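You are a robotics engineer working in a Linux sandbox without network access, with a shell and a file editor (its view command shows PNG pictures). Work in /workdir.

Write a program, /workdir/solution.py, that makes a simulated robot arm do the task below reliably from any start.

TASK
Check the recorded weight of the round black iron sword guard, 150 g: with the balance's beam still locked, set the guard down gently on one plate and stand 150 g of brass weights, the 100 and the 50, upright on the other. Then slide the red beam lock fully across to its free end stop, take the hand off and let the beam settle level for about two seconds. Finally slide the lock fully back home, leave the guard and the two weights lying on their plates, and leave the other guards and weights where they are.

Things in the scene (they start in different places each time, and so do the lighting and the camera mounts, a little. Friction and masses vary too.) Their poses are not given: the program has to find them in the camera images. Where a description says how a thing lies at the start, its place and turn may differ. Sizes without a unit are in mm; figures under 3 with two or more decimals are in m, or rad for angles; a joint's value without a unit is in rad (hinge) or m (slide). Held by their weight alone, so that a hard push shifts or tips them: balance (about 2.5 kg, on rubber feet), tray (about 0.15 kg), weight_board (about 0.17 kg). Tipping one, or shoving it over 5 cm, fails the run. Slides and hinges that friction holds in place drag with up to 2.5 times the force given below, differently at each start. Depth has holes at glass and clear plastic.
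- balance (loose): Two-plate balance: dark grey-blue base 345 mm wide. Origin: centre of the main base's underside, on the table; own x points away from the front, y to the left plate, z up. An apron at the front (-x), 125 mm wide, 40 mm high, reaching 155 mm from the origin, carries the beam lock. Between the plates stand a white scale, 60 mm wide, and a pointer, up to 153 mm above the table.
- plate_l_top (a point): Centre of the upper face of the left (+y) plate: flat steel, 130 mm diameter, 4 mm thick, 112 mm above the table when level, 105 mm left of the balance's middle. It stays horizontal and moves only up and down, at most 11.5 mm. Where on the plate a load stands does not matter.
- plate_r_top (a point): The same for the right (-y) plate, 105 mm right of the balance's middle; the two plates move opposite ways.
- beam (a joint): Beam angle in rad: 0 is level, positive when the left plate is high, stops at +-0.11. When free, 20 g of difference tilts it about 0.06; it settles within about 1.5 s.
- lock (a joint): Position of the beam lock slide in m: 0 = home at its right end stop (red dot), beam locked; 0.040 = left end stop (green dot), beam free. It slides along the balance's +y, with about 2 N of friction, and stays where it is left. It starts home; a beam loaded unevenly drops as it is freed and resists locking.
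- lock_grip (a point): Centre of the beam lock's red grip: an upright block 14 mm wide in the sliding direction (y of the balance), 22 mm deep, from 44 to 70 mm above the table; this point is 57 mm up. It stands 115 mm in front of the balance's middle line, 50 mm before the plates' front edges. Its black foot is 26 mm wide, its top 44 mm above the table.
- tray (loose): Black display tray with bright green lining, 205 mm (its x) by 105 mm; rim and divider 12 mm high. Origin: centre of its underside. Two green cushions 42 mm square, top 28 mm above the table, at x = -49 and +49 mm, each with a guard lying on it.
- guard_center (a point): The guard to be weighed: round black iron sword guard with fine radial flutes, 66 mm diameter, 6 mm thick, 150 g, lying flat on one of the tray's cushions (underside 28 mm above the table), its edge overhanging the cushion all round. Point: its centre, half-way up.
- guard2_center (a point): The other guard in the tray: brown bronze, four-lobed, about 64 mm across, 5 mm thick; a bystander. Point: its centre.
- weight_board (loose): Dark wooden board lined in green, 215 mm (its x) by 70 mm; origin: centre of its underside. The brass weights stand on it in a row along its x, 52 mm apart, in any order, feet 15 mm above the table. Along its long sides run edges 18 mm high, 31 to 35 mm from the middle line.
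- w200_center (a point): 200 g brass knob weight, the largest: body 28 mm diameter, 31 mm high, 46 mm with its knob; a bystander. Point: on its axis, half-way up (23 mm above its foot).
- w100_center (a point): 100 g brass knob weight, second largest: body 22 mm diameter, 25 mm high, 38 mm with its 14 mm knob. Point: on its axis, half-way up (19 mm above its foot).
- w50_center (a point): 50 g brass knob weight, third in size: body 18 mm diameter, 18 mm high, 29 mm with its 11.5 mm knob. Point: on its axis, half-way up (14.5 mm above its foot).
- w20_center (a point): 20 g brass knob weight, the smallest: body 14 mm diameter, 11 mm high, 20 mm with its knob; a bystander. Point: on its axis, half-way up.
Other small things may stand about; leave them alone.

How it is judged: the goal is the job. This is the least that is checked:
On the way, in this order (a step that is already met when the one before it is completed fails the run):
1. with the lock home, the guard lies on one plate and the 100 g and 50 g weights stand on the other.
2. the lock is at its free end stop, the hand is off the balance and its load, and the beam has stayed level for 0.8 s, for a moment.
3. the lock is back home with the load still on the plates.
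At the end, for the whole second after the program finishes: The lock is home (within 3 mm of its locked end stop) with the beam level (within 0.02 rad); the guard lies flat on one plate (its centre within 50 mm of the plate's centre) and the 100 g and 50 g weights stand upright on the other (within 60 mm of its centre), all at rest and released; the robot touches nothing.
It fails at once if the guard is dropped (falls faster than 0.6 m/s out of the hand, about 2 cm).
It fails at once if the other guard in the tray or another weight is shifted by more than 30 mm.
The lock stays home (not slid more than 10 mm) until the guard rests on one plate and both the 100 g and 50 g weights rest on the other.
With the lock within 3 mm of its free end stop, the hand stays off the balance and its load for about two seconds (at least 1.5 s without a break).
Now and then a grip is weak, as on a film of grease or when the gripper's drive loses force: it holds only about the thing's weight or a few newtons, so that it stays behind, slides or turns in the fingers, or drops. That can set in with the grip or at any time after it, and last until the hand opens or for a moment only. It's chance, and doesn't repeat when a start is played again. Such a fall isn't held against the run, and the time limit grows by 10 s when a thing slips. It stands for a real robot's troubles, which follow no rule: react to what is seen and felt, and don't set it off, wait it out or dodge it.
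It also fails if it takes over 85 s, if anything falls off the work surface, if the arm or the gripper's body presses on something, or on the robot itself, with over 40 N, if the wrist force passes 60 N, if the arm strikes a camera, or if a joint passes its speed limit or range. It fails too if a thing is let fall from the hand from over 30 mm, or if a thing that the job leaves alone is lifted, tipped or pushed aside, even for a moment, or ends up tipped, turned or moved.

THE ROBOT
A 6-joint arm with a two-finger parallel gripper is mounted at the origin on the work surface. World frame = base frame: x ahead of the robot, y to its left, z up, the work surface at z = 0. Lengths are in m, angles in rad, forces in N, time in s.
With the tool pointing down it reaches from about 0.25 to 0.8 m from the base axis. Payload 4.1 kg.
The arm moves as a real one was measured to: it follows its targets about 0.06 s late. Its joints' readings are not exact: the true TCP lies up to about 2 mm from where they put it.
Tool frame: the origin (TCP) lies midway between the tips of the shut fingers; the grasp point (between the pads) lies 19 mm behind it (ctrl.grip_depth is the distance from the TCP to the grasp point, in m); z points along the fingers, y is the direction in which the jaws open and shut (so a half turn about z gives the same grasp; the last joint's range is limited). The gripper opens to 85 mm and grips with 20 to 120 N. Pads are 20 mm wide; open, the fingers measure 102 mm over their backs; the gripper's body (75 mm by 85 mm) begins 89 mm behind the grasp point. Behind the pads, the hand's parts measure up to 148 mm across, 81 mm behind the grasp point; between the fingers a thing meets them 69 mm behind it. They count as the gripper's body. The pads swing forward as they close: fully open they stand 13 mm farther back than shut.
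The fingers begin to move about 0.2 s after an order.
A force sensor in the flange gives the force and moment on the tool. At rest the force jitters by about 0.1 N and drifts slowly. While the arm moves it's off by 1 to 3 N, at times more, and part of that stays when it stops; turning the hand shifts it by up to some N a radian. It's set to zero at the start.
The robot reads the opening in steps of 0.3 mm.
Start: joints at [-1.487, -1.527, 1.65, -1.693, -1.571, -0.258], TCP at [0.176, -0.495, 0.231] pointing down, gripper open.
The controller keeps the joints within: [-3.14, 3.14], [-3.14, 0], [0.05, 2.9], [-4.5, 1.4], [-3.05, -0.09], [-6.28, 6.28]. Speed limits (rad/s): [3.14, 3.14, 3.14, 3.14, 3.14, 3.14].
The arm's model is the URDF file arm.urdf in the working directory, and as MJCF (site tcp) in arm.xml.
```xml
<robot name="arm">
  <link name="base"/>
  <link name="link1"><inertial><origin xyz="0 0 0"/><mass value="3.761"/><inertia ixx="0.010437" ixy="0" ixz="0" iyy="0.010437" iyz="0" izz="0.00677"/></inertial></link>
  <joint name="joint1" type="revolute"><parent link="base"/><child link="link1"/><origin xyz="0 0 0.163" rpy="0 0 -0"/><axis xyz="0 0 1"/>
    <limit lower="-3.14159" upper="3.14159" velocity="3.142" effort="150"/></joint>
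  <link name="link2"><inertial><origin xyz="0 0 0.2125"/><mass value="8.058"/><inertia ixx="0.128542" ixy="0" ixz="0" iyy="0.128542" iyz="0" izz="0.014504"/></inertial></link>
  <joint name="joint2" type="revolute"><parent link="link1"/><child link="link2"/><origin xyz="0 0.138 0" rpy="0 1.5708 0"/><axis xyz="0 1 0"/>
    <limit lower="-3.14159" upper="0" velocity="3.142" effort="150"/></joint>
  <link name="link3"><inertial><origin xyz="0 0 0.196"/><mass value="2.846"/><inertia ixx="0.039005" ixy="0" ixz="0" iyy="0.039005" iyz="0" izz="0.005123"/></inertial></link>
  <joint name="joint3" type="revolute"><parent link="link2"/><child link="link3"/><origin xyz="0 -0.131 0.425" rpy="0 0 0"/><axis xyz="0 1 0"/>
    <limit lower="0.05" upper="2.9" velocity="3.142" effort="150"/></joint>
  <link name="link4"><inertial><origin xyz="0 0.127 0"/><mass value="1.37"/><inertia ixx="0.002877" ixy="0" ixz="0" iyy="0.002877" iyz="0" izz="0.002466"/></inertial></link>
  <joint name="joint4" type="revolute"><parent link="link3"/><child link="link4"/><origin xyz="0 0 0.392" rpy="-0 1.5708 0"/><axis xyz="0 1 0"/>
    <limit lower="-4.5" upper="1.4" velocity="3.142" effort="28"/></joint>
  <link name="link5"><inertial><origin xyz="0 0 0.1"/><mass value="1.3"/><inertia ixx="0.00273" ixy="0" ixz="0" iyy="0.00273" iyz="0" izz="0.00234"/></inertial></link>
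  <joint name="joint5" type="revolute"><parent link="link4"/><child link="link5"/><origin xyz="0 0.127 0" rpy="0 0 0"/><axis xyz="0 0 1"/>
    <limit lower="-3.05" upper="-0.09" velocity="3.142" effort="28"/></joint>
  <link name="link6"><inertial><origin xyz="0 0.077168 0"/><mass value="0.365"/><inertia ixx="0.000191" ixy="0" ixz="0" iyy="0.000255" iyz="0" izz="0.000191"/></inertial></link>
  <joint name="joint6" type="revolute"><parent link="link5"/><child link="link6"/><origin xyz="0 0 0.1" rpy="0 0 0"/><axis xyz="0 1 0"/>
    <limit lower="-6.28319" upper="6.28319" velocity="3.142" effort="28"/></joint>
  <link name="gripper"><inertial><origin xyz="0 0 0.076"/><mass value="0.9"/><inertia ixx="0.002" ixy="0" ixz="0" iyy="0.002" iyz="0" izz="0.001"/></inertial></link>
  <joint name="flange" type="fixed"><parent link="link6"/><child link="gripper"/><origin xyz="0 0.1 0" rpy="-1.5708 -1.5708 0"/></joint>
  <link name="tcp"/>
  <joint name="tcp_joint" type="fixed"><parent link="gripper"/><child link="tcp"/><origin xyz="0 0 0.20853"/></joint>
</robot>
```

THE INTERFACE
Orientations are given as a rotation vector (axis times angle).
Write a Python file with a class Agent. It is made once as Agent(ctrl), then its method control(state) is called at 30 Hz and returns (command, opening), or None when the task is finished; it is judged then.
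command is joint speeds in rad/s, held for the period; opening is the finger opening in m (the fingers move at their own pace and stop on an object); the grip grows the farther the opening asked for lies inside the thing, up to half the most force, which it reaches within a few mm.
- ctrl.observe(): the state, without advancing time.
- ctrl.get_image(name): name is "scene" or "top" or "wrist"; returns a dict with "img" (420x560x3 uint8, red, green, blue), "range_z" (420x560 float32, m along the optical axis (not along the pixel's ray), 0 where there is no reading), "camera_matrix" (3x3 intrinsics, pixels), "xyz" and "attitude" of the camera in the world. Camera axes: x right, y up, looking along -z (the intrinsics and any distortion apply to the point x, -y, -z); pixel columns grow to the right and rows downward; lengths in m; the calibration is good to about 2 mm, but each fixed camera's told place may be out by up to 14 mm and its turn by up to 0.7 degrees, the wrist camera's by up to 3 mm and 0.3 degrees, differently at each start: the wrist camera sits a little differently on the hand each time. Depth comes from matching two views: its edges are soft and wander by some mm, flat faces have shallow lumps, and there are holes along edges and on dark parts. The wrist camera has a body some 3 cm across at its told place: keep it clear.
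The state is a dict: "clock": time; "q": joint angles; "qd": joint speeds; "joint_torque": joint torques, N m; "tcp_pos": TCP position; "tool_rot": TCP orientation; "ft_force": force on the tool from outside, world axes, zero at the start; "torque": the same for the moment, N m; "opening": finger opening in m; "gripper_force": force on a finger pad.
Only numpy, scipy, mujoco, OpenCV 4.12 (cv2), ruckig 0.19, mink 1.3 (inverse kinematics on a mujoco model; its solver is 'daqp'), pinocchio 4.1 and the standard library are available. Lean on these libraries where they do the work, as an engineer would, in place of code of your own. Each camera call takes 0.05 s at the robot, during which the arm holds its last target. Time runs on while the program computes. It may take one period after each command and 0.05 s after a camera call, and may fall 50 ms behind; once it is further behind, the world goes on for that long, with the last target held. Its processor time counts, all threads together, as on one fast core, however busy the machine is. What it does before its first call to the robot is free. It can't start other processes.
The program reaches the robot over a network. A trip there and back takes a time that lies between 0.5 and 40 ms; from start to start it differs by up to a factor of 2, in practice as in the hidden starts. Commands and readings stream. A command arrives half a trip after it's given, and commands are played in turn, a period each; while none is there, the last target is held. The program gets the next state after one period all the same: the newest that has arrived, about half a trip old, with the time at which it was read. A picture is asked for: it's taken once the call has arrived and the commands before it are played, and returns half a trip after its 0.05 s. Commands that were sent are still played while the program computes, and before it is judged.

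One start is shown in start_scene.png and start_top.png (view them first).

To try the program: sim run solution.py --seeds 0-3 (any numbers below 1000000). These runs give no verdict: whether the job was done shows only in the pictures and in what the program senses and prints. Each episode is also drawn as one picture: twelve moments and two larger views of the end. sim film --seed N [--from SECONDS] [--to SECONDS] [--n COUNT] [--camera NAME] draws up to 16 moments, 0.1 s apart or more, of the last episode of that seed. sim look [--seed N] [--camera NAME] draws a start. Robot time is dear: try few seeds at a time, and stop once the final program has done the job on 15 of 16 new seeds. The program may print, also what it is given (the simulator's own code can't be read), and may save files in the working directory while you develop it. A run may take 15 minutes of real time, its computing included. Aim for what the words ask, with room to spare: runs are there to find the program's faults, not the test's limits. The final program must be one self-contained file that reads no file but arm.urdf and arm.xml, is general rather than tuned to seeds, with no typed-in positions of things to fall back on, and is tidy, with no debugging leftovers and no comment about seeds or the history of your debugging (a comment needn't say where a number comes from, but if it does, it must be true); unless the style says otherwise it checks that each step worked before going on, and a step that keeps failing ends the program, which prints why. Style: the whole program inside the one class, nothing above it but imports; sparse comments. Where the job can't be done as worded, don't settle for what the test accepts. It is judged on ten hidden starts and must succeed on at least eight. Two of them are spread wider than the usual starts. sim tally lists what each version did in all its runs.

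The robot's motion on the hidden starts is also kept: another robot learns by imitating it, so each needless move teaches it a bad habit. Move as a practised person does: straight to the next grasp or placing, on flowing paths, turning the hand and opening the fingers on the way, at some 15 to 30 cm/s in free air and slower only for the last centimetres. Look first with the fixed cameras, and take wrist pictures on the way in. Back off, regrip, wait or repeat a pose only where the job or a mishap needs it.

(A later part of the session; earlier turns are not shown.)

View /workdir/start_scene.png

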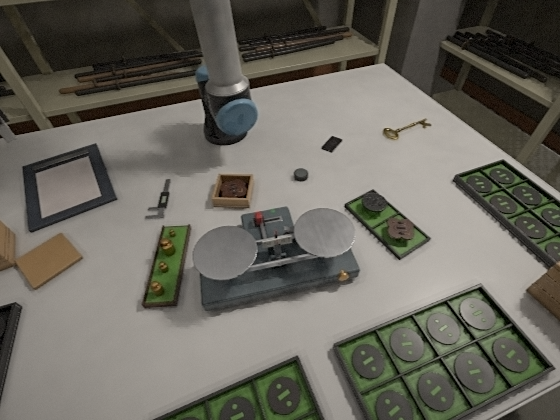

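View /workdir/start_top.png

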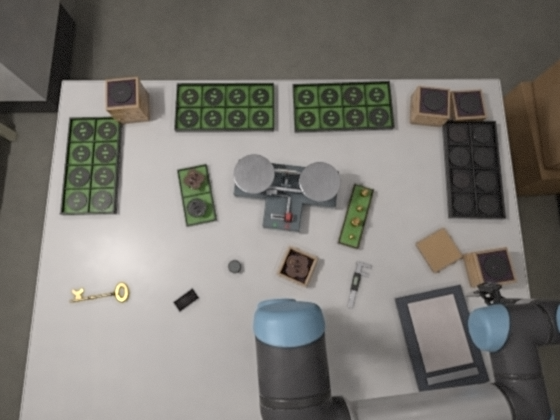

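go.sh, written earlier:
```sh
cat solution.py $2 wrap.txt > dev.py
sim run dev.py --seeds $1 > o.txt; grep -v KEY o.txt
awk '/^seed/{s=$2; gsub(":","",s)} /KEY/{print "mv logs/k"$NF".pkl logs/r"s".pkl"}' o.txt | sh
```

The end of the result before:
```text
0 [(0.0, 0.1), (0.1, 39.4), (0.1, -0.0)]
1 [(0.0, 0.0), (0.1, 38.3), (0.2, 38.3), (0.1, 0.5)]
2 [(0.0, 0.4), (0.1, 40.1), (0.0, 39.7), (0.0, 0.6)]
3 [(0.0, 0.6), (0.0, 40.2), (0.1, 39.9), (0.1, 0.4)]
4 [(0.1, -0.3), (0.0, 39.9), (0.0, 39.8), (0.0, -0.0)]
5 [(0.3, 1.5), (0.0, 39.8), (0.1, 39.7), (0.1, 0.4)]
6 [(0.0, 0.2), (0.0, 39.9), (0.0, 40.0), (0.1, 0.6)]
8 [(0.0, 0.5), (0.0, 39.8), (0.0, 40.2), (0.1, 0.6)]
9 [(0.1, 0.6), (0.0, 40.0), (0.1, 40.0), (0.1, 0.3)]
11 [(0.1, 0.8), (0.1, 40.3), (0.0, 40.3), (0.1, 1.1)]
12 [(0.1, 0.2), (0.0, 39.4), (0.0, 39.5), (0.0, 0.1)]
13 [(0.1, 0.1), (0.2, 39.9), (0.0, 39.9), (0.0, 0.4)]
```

```bash
cd /workdir; (echo 'PLAN={"guard":(0.0,1.0),"50 g":(0.2,1.2),"100 g":(0.15,1.2)}'; cat drop.txt) > d1.txt; sh go.sh 7,14,15 d1.txt | grep -vE "drawn| fit | disc | lock "
```

```text
seed 7: ran (29.81 s)
  peaks (forces smoothed over 0.04 s; joint_speed as a share of its limit): {'wrist_N': 46.2, 'joint_speed': 0.51}
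  printed:
    3.5 DROP guard [ 0.565 -0.362  0.107]
    guard: slipped out of the fingers
    guard: not resting on its plate
    16.9 DROP 100 g [0.603 0.229 0.155]
    100 g: slipped out of the fingers
    100 g: the fingers met something on the way down
    100 g: the fingers met something on the way down
    100 g: the fingers met something on the way down
    100 g: the fingers met something on the way down
    Stopped: the 100 g does not get to rest on its plate
seed 14: ran (68.74 s, 0.06 s of it while the program computed)
  peaks (forces smoothed over 0.04 s; joint_speed as a share of its limit): {'wrist_N': 39.32, 'joint_speed': 0.73}
  printed:
    3.4 DROP 100 g [ 0.469 -0.314  0.121]
    100 g: slipped out of the fingers
    22.5 DROP 50 g [ 0.57  -0.325  0.189]
    50 g: slipped out of the fingers
    50 g: the fingers met something on the way down
    51.0 DROP guard [0.639 0.164 0.147]
    guard: slipped out of the fingers
    The beam settled level (-0.001 rad): the guard weighs 150 g.
seed 15: ran (12.32 s)
  peaks (forces smoothed over 0.04 s; joint_speed as a share of its limit): {'wrist_N': 2.59, 'joint_speed': 0.31}
  printed:
    3.4 DROP 100 g [ 0.546 -0.324  0.049]
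    100 g: slipped out of the fingers
    Stopped: there is no room for the hand at the 50 g
3 run
```

```bash
cd /workdir; cp logs/r{7,14,15}.pkl keep/; grep -v KEY o.txt | grep -v " lock "; python pl.py 15; cp pics/w.png pics/w15.png; echo; python pl.py 14; cp pics/p.png pics/p14.png;cp pics/w.png pics/w14.png; echo; python pl.py 7; python -c "
import cv2
for n in ('w','w15','w14'): cv2.imwrite(f'pics/{n}.png',cv2.resize(cv2.imread(f'pics/{n}.png'),None,fx=.62,fy=.62,interpolation=cv2.INTER_AREA))"
```

View /workdir/pics/w.png

View /workdir/pics/p.png

View /workdir/pics/w15.png

```text
seed 7: ran (29.81 s)
  peaks (forces smoothed over 0.04 s; joint_speed as a share of its limit): {'wrist_N': 46.2, 'joint_speed': 0.51}
  printed:
    1.9 disc [ 0.5551 -0.3873  0.028 ] [0.   0.01 1.  ] 30.1
    3.5 DROP guard [ 0.565 -0.362  0.107]
    guard: slipped out of the fingers
    5.1 disc [ 0.5946 -0.2911  0.0093] [-0.14  0.24  0.96] 29.8
    5.4 disc [ 0.5945 -0.2919  0.0095] [-0.14  0.24  0.96] 29.9
    6.1 disc [ 0.5941 -0.2909  0.0092] [-0.14  0.23  0.96] 30.5
    9.5 disc [ 0.0063 -0.0004 -0.0043] [-0.26  0.   -0.97] 32.9
    guard: not resting on its plate
    12.3 disc [ 0.6452 -0.1623  0.1106] [ 0.01 -0.    1.  ] 31.0
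    12.6 disc [ 0.6454 -0.1628  0.1106] [0. 0. 1.] 31.2
    14.7 fit 100 g [0.5402 0.3724 0.015 ] [-0.02 -0.    1.  ] 0.67
    16.9 DROP 100 g [0.603 0.229 0.155]
    100 g: slipped out of the fingers
    18.4 fit 100 g [6.485e-01 1.367e-01 1.000e-04] [-0.01 -0.    1.  ] 0.74
    18.7 fit 100 g [ 6.503e-01  1.372e-01 -6.000e-04] [-0.07 -0.02  1.  ] 0.74
    19.4 fit 100 g [6.495e-01 1.362e-01 2.000e-04] [0.   0.05 1.  ] 0.65
    100 g: the fingers met something on the way down
    20.9 fit 100 g [ 6.487e-01  1.370e-01 -5.000e-04] [ 0.04 -0.04  1.  ] 0.78
    21.2 fit 100 g [ 6.492e-01  1.356e-01 -2.000e-04] [0.   0.02 1.  ] 0.84
    21.8 fit 100 g [ 0.65    0.1374 -0.    ] [-0.02 -0.    1.  ] 0.6
    100 g: the fingers met something on the way down
    23.3 fit 100 g [ 6.491e-01  1.365e-01 -1.000e-04] [ 0.02 -0.02  1.  ] 0.82
    23.6 fit 100 g [ 6.484e-01  1.353e-01 -6.000e-04] [0.06 0.06 1.  ] 0.85
    24.2 fit 100 g [ 6.503e-01  1.352e-01 -3.000e-04] [-0.03  0.07  1.  ] 0.56
    100 g: the fingers met something on the way down
    25.7 fit 100 g [ 6.494e-01  1.361e-01 -4.000e-04] [0.02 0.01 1.  ] 0.79
    26.0 fit 100 g [ 6.493e-01  1.351e-01 -1.000e-04] [0.02 0.07 1.  ] 0.81
    26.6 fit 100 g [ 6.501e-01  1.369e-01 -2.000e-04] [-0.03  0.01  1.  ] 0.57
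    100 g: the fingers met something on the way down
    28.1 fit 100 g [ 0.6492  0.1358 -0.    ] [0.01 0.03 1.  ] 0.84
    28.3 fit 100 g [ 6.494e-01  1.357e-01 -3.000e-04] [0.   0.02 1.  ] 0.82
    Stopped: the 100 g does not get to rest on its plate
seed 14: ran (68.74 s, 0.06 s of it while the program computed)
  peaks (forces smoothed over 0.04 s; joint_speed as a share of its limit): {'wrist_N': 39.32, 'joint_speed': 0.73}
  printed:
    1.6 fit 100 g [ 0.4306 -0.3351  0.0148] [-0.03  0.02  1.  ] 0.67
    3.4 DROP 100 g [ 0.469 -0.314  0.121]
    100 g: slipped out of the fingers
    5.0 fit 100 g [ 0.5611 -0.2778  0.0111] [ 0.99  0.14 -0.02] 0.67
    5.3 fit 100 g [ 0.5607 -0.2784  0.0109] [ 0.98  0.18 -0.01] 0.7
    5.9 fit 100 g [ 0.5608 -0.2783  0.0111] [ 0.98  0.19 -0.03] 0.72
    9.9 fit 100 g [ 0.4477 -0.2559  0.0106] [ 0.98  0.2  -0.  ] 0.57
    10.3 fit 100 g [ 0.4474 -0.2558  0.0108] [ 0.98  0.21 -0.  ] 0.57
    15.8 fit 100 g [0.0092 0.     0.0045] [-0.81 -0.02 -0.59] 0.73
    17.1 fit 100 g [ 0.651  -0.1984  0.1107] [0.   0.02 1.  ] 0.54
    20.3 fit 50 g [ 0.5437 -0.3536  0.014 ] [0.02 0.04 1.  ] 0.64
    22.5 DROP 50 g [ 0.57  -0.325  0.189]
    50 g: slipped out of the fingers
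    24.9 fit 50 g [ 0.5798 -0.1751  0.0087] [ 0.05 -1.   -0.02] 0.98
    25.1 fit 50 g [ 0.5794 -0.1746  0.0087] [ 0.04 -1.   -0.  ] 0.95
    26.3 fit 50 g [ 0.5798 -0.1742  0.0087] [ 0.1  -0.99 -0.02] 0.59
    50 g: the fingers met something on the way down
    30.4 fit 50 g [ 0.5798 -0.1799  0.0086] [ 0.19 -0.98 -0.02] 0.62
    30.7 fit 50 g [ 0.5802 -0.1801  0.0089] [ 0.18 -0.98 -0.03] 0.58
    31.4 fit 50 g [ 0.5809 -0.1792  0.0089] [ 0.18 -0.98 -0.01] 0.88
    37.5 fit 50 g [ 0.4488 -0.1553  0.0076] [ 0.19 -0.98 -0.  ] 0.58
    39.4 fit 50 g [ 0.4481 -0.1562  0.0084] [ 0.19 -0.98 -0.02] 0.62
    45.4 fit 50 g [0.0086 0.0004 0.0077] [-0.7  -0.01 -0.72] 0.58
    46.6 fit 50 g [ 0.6938 -0.1883  0.1122] [0.01 0.01 1.  ] 0.6
    46.6 fit 100 g [ 0.6496 -0.1981  0.1132] [0.04 0.04 1.  ] 0.72
    49.0 disc [0.6298 0.2837 0.0284] [-0.  0.  1.] 30.2
    51.0 DROP guard [0.639 0.164 0.147]
    guard: slipped out of the fingers
    52.7 disc [0.6283 0.2178 0.0095] [ 0.1  -0.31  0.95] 29.6
    53.0 disc [0.629  0.2179 0.0095] [ 0.1  -0.31  0.95] 29.7
    53.9 disc [0.631  0.2204 0.0105] [ 0.1  -0.29  0.95] 30.4
    57.1 disc [-0.0003  0.0005 -0.0047] [ 0.   -0.01 -1.  ] 32.7
    58.5 disc [0.6502 0.0151 0.1142] [0. 0. 1.] 31.9
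    The beam settled level (-0.001 rad): the guard weighs 150 g.
seed 15: ran (12.32 s)
  peaks (forces smoothed over 0.04 s; joint_speed as a share of its limit): {'wrist_N': 2.59, 'joint_speed': 0.31}
  printed:
    2.0 fit 100 g [ 0.5457 -0.3243  0.0158] [-0.  0.  1.] 0.61
    3.4 DROP 100 g [ 0.546 -0.324  0.049]
    100 g: slipped out of the fingers
    5.0 fit 100 g [ 0.5488 -0.3027  0.017 ] [ 0.01 -0.19  0.98] 0.73
    5.3 fit 100 g [ 0.5489 -0.3035  0.0169] [ 0.02 -0.15  0.99] 0.82
    5.8 fit 100 g [ 0.5486 -0.3025  0.0171] [ 0.02 -0.16  0.99] 0.76
    9.6 fit 100 g [ 0.005  -0.0012  0.0101] [-0.59  0.05 -0.81] 0.63
    10.8 fit 100 g [ 0.5694 -0.0506  0.1111] [-0.02 -0.03  1.  ] 0.68
    Stopped: there is no room for the hand at the 50 g
seed 7 drawn, picture: /workdir/pics/film_42_7.png
seed 14 drawn, picture: /workdir/pics/film_42_14.png
seed 15 drawn, picture: /workdir/pics/film_42_15.png
3 run
0.00 pick/lead_in/follow | 1.96 pick/take/follow | 2.81 pick/take | 3.08 place/lead_in/follow | 3.84 let_go/brake | 3.98 let_go/wait | 4.28 search/follow | 4.58 search/wait | 5.26 pick/lead_in/follow | 5.84 pick/take/follow | 7.55 pick/take | 7.82 place/lead_in/follow | 9.55 place/set_down/follow | 10.17 place/set_down/feel | 10.53 place/set_down/release | 10.83  | 
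0.00 pick/lead_in/follow | 1.65 pick/take/follow | 2.50 pick/take | 2.77 place/lead_in/follow | 3.87 let_go/brake | 4.00 let_go/wait | 4.30 search/follow | 4.60 search/wait | 5.28 pick/lead_in/follow | 5.90 pick/take/follow | 7.15 pick/take | 7.42 lay_aside/lead_in/follow | 8.52 lay_aside/set_down/follow | 8.95 lay_aside/set_down/feel | 9.58 lay_aside/set_down/release | 9.88 pick/lead_in/follow | 10.33 pick/take/follow | 13.25 pick/take | 13.52 place/lead_in/follow | 15.82 place/set_down/follow | 16.43 place/set_down/feel | 16.83 place/set_down/release | 17.13 pick/lead_in/follow | 20.32 pick/take/follow | 21.20 pick/take | 21.47 place/lead_in/follow | 22.93 let_go/brake | 23.07 let_go/wait | 23.37 search/follow | 24.47 search/wait | 25.15 pick/lead_in/follow | 26.27 pick/take/follow | 28.65 let_go/brake | 28.78 let_go/wait | 29.08 search/follow | 30.05 search/wait | 30.73 pick/lead_in/follow | 31.38 pick/take/follow | 33.89 pick/take | 34.09 lay_aside/lead_in/follow | 36.16 lay_aside/set_down/follow | 36.59 lay_aside/set_down/feel | 37.16 lay_aside/set_down/release | 37.46 pick/lead_in/follow | 39.38 pick/take/follow | 42.56 pick/take | 42.83 place/lead_in/follow | 45.36 place/set_down/follow | 45.94 place/set_down/feel | 46.27 place/set_down/release | 46.58 pick/lead_in/follow | 49.02 pick/take/follow | 49.88 pick/take | 50.14 place/lead_in/follow | 51.51 let_go/brake | 51.64 let_go/wait | 51.94 search/follow | 52.27 search/wait | 52.96 pick/lead_in/follow | 53.94 pick/take/follow | 55.46 pick/take | 55.73 place/lead_in/follow | 57.12 place/set_down/follow | 57.67 place/set_down/feel | 58.24 place/set_down/release | 58.54 weigh/lead_in/follow | 59.83 weigh/slide/take/follow | 60.54 weigh/slide/take | 60.77 weigh/slide/follow | 61.54 weigh/slide/feel | 62.04 weigh/slide/release | 62.34 weigh/slide/follow | 62.84 weigh/wait | 64.42 weigh/slide/take/follow | 65.11 weigh/slide/take | 65.34 weigh/slide/follow | 66.11 weigh/slide/feel | 66.47 weigh/slide/release | 66.78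 weigh/slide/follow | 67.28  | 
0.00 pick/lead_in/follow | 1.86 pick/take/follow | 2.71 pick/take | 2.98 place/lead_in/follow | 3.98 let_go/brake | 4.11 let_go/wait | 4.41 search/follow | 4.74 search/wait | 5.42 pick/lead_in/follow | 6.06 pick/take/follow | 7.91 pick/take | 8.18 place/lead_in/follow | 9.47 place/set_down/follow | 10.06 place/set_down/feel | 10.56 place/set_down/release | 10.86 let_go/brake | 11.07 let_go/wait | 11.38 search/follow | 11.91 search/wait | 12.58 pick/lead_in/follow | 14.72 pick/take/follow | 15.57 pick/take | 15.84 place/lead_in/follow | 17.34 let_go/brake | 17.48 let_go/wait | 17.77 search/follow | 18.04 search/wait | 18.73 pick/lead_in/follow | 19.40 pick/take/follow | 19.54 let_go/brake | 19.68 let_go/wait | 19.98 search/follow | 20.51 search/wait | 21.19 pick/lead_in/follow | 21.77 pick/take/follow | 21.93 let_go/brake | 22.06 let_go/wait | 22.36 search/follow | 22.89 search/wait | 23.57 pick/lead_in/follow | 24.18 pick/take/follow | 24.32 let_go/brake | 24.46 let_go/wait | 24.76 search/follow | 25.29 search/wait | 25.98 pick/lead_in/follow | 26.55 pick/take/follow | 26.69 let_go/brake | 26.82 let_go/wait | 27.12 search/follow | 27.66 search/wait | 28.34  |
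```

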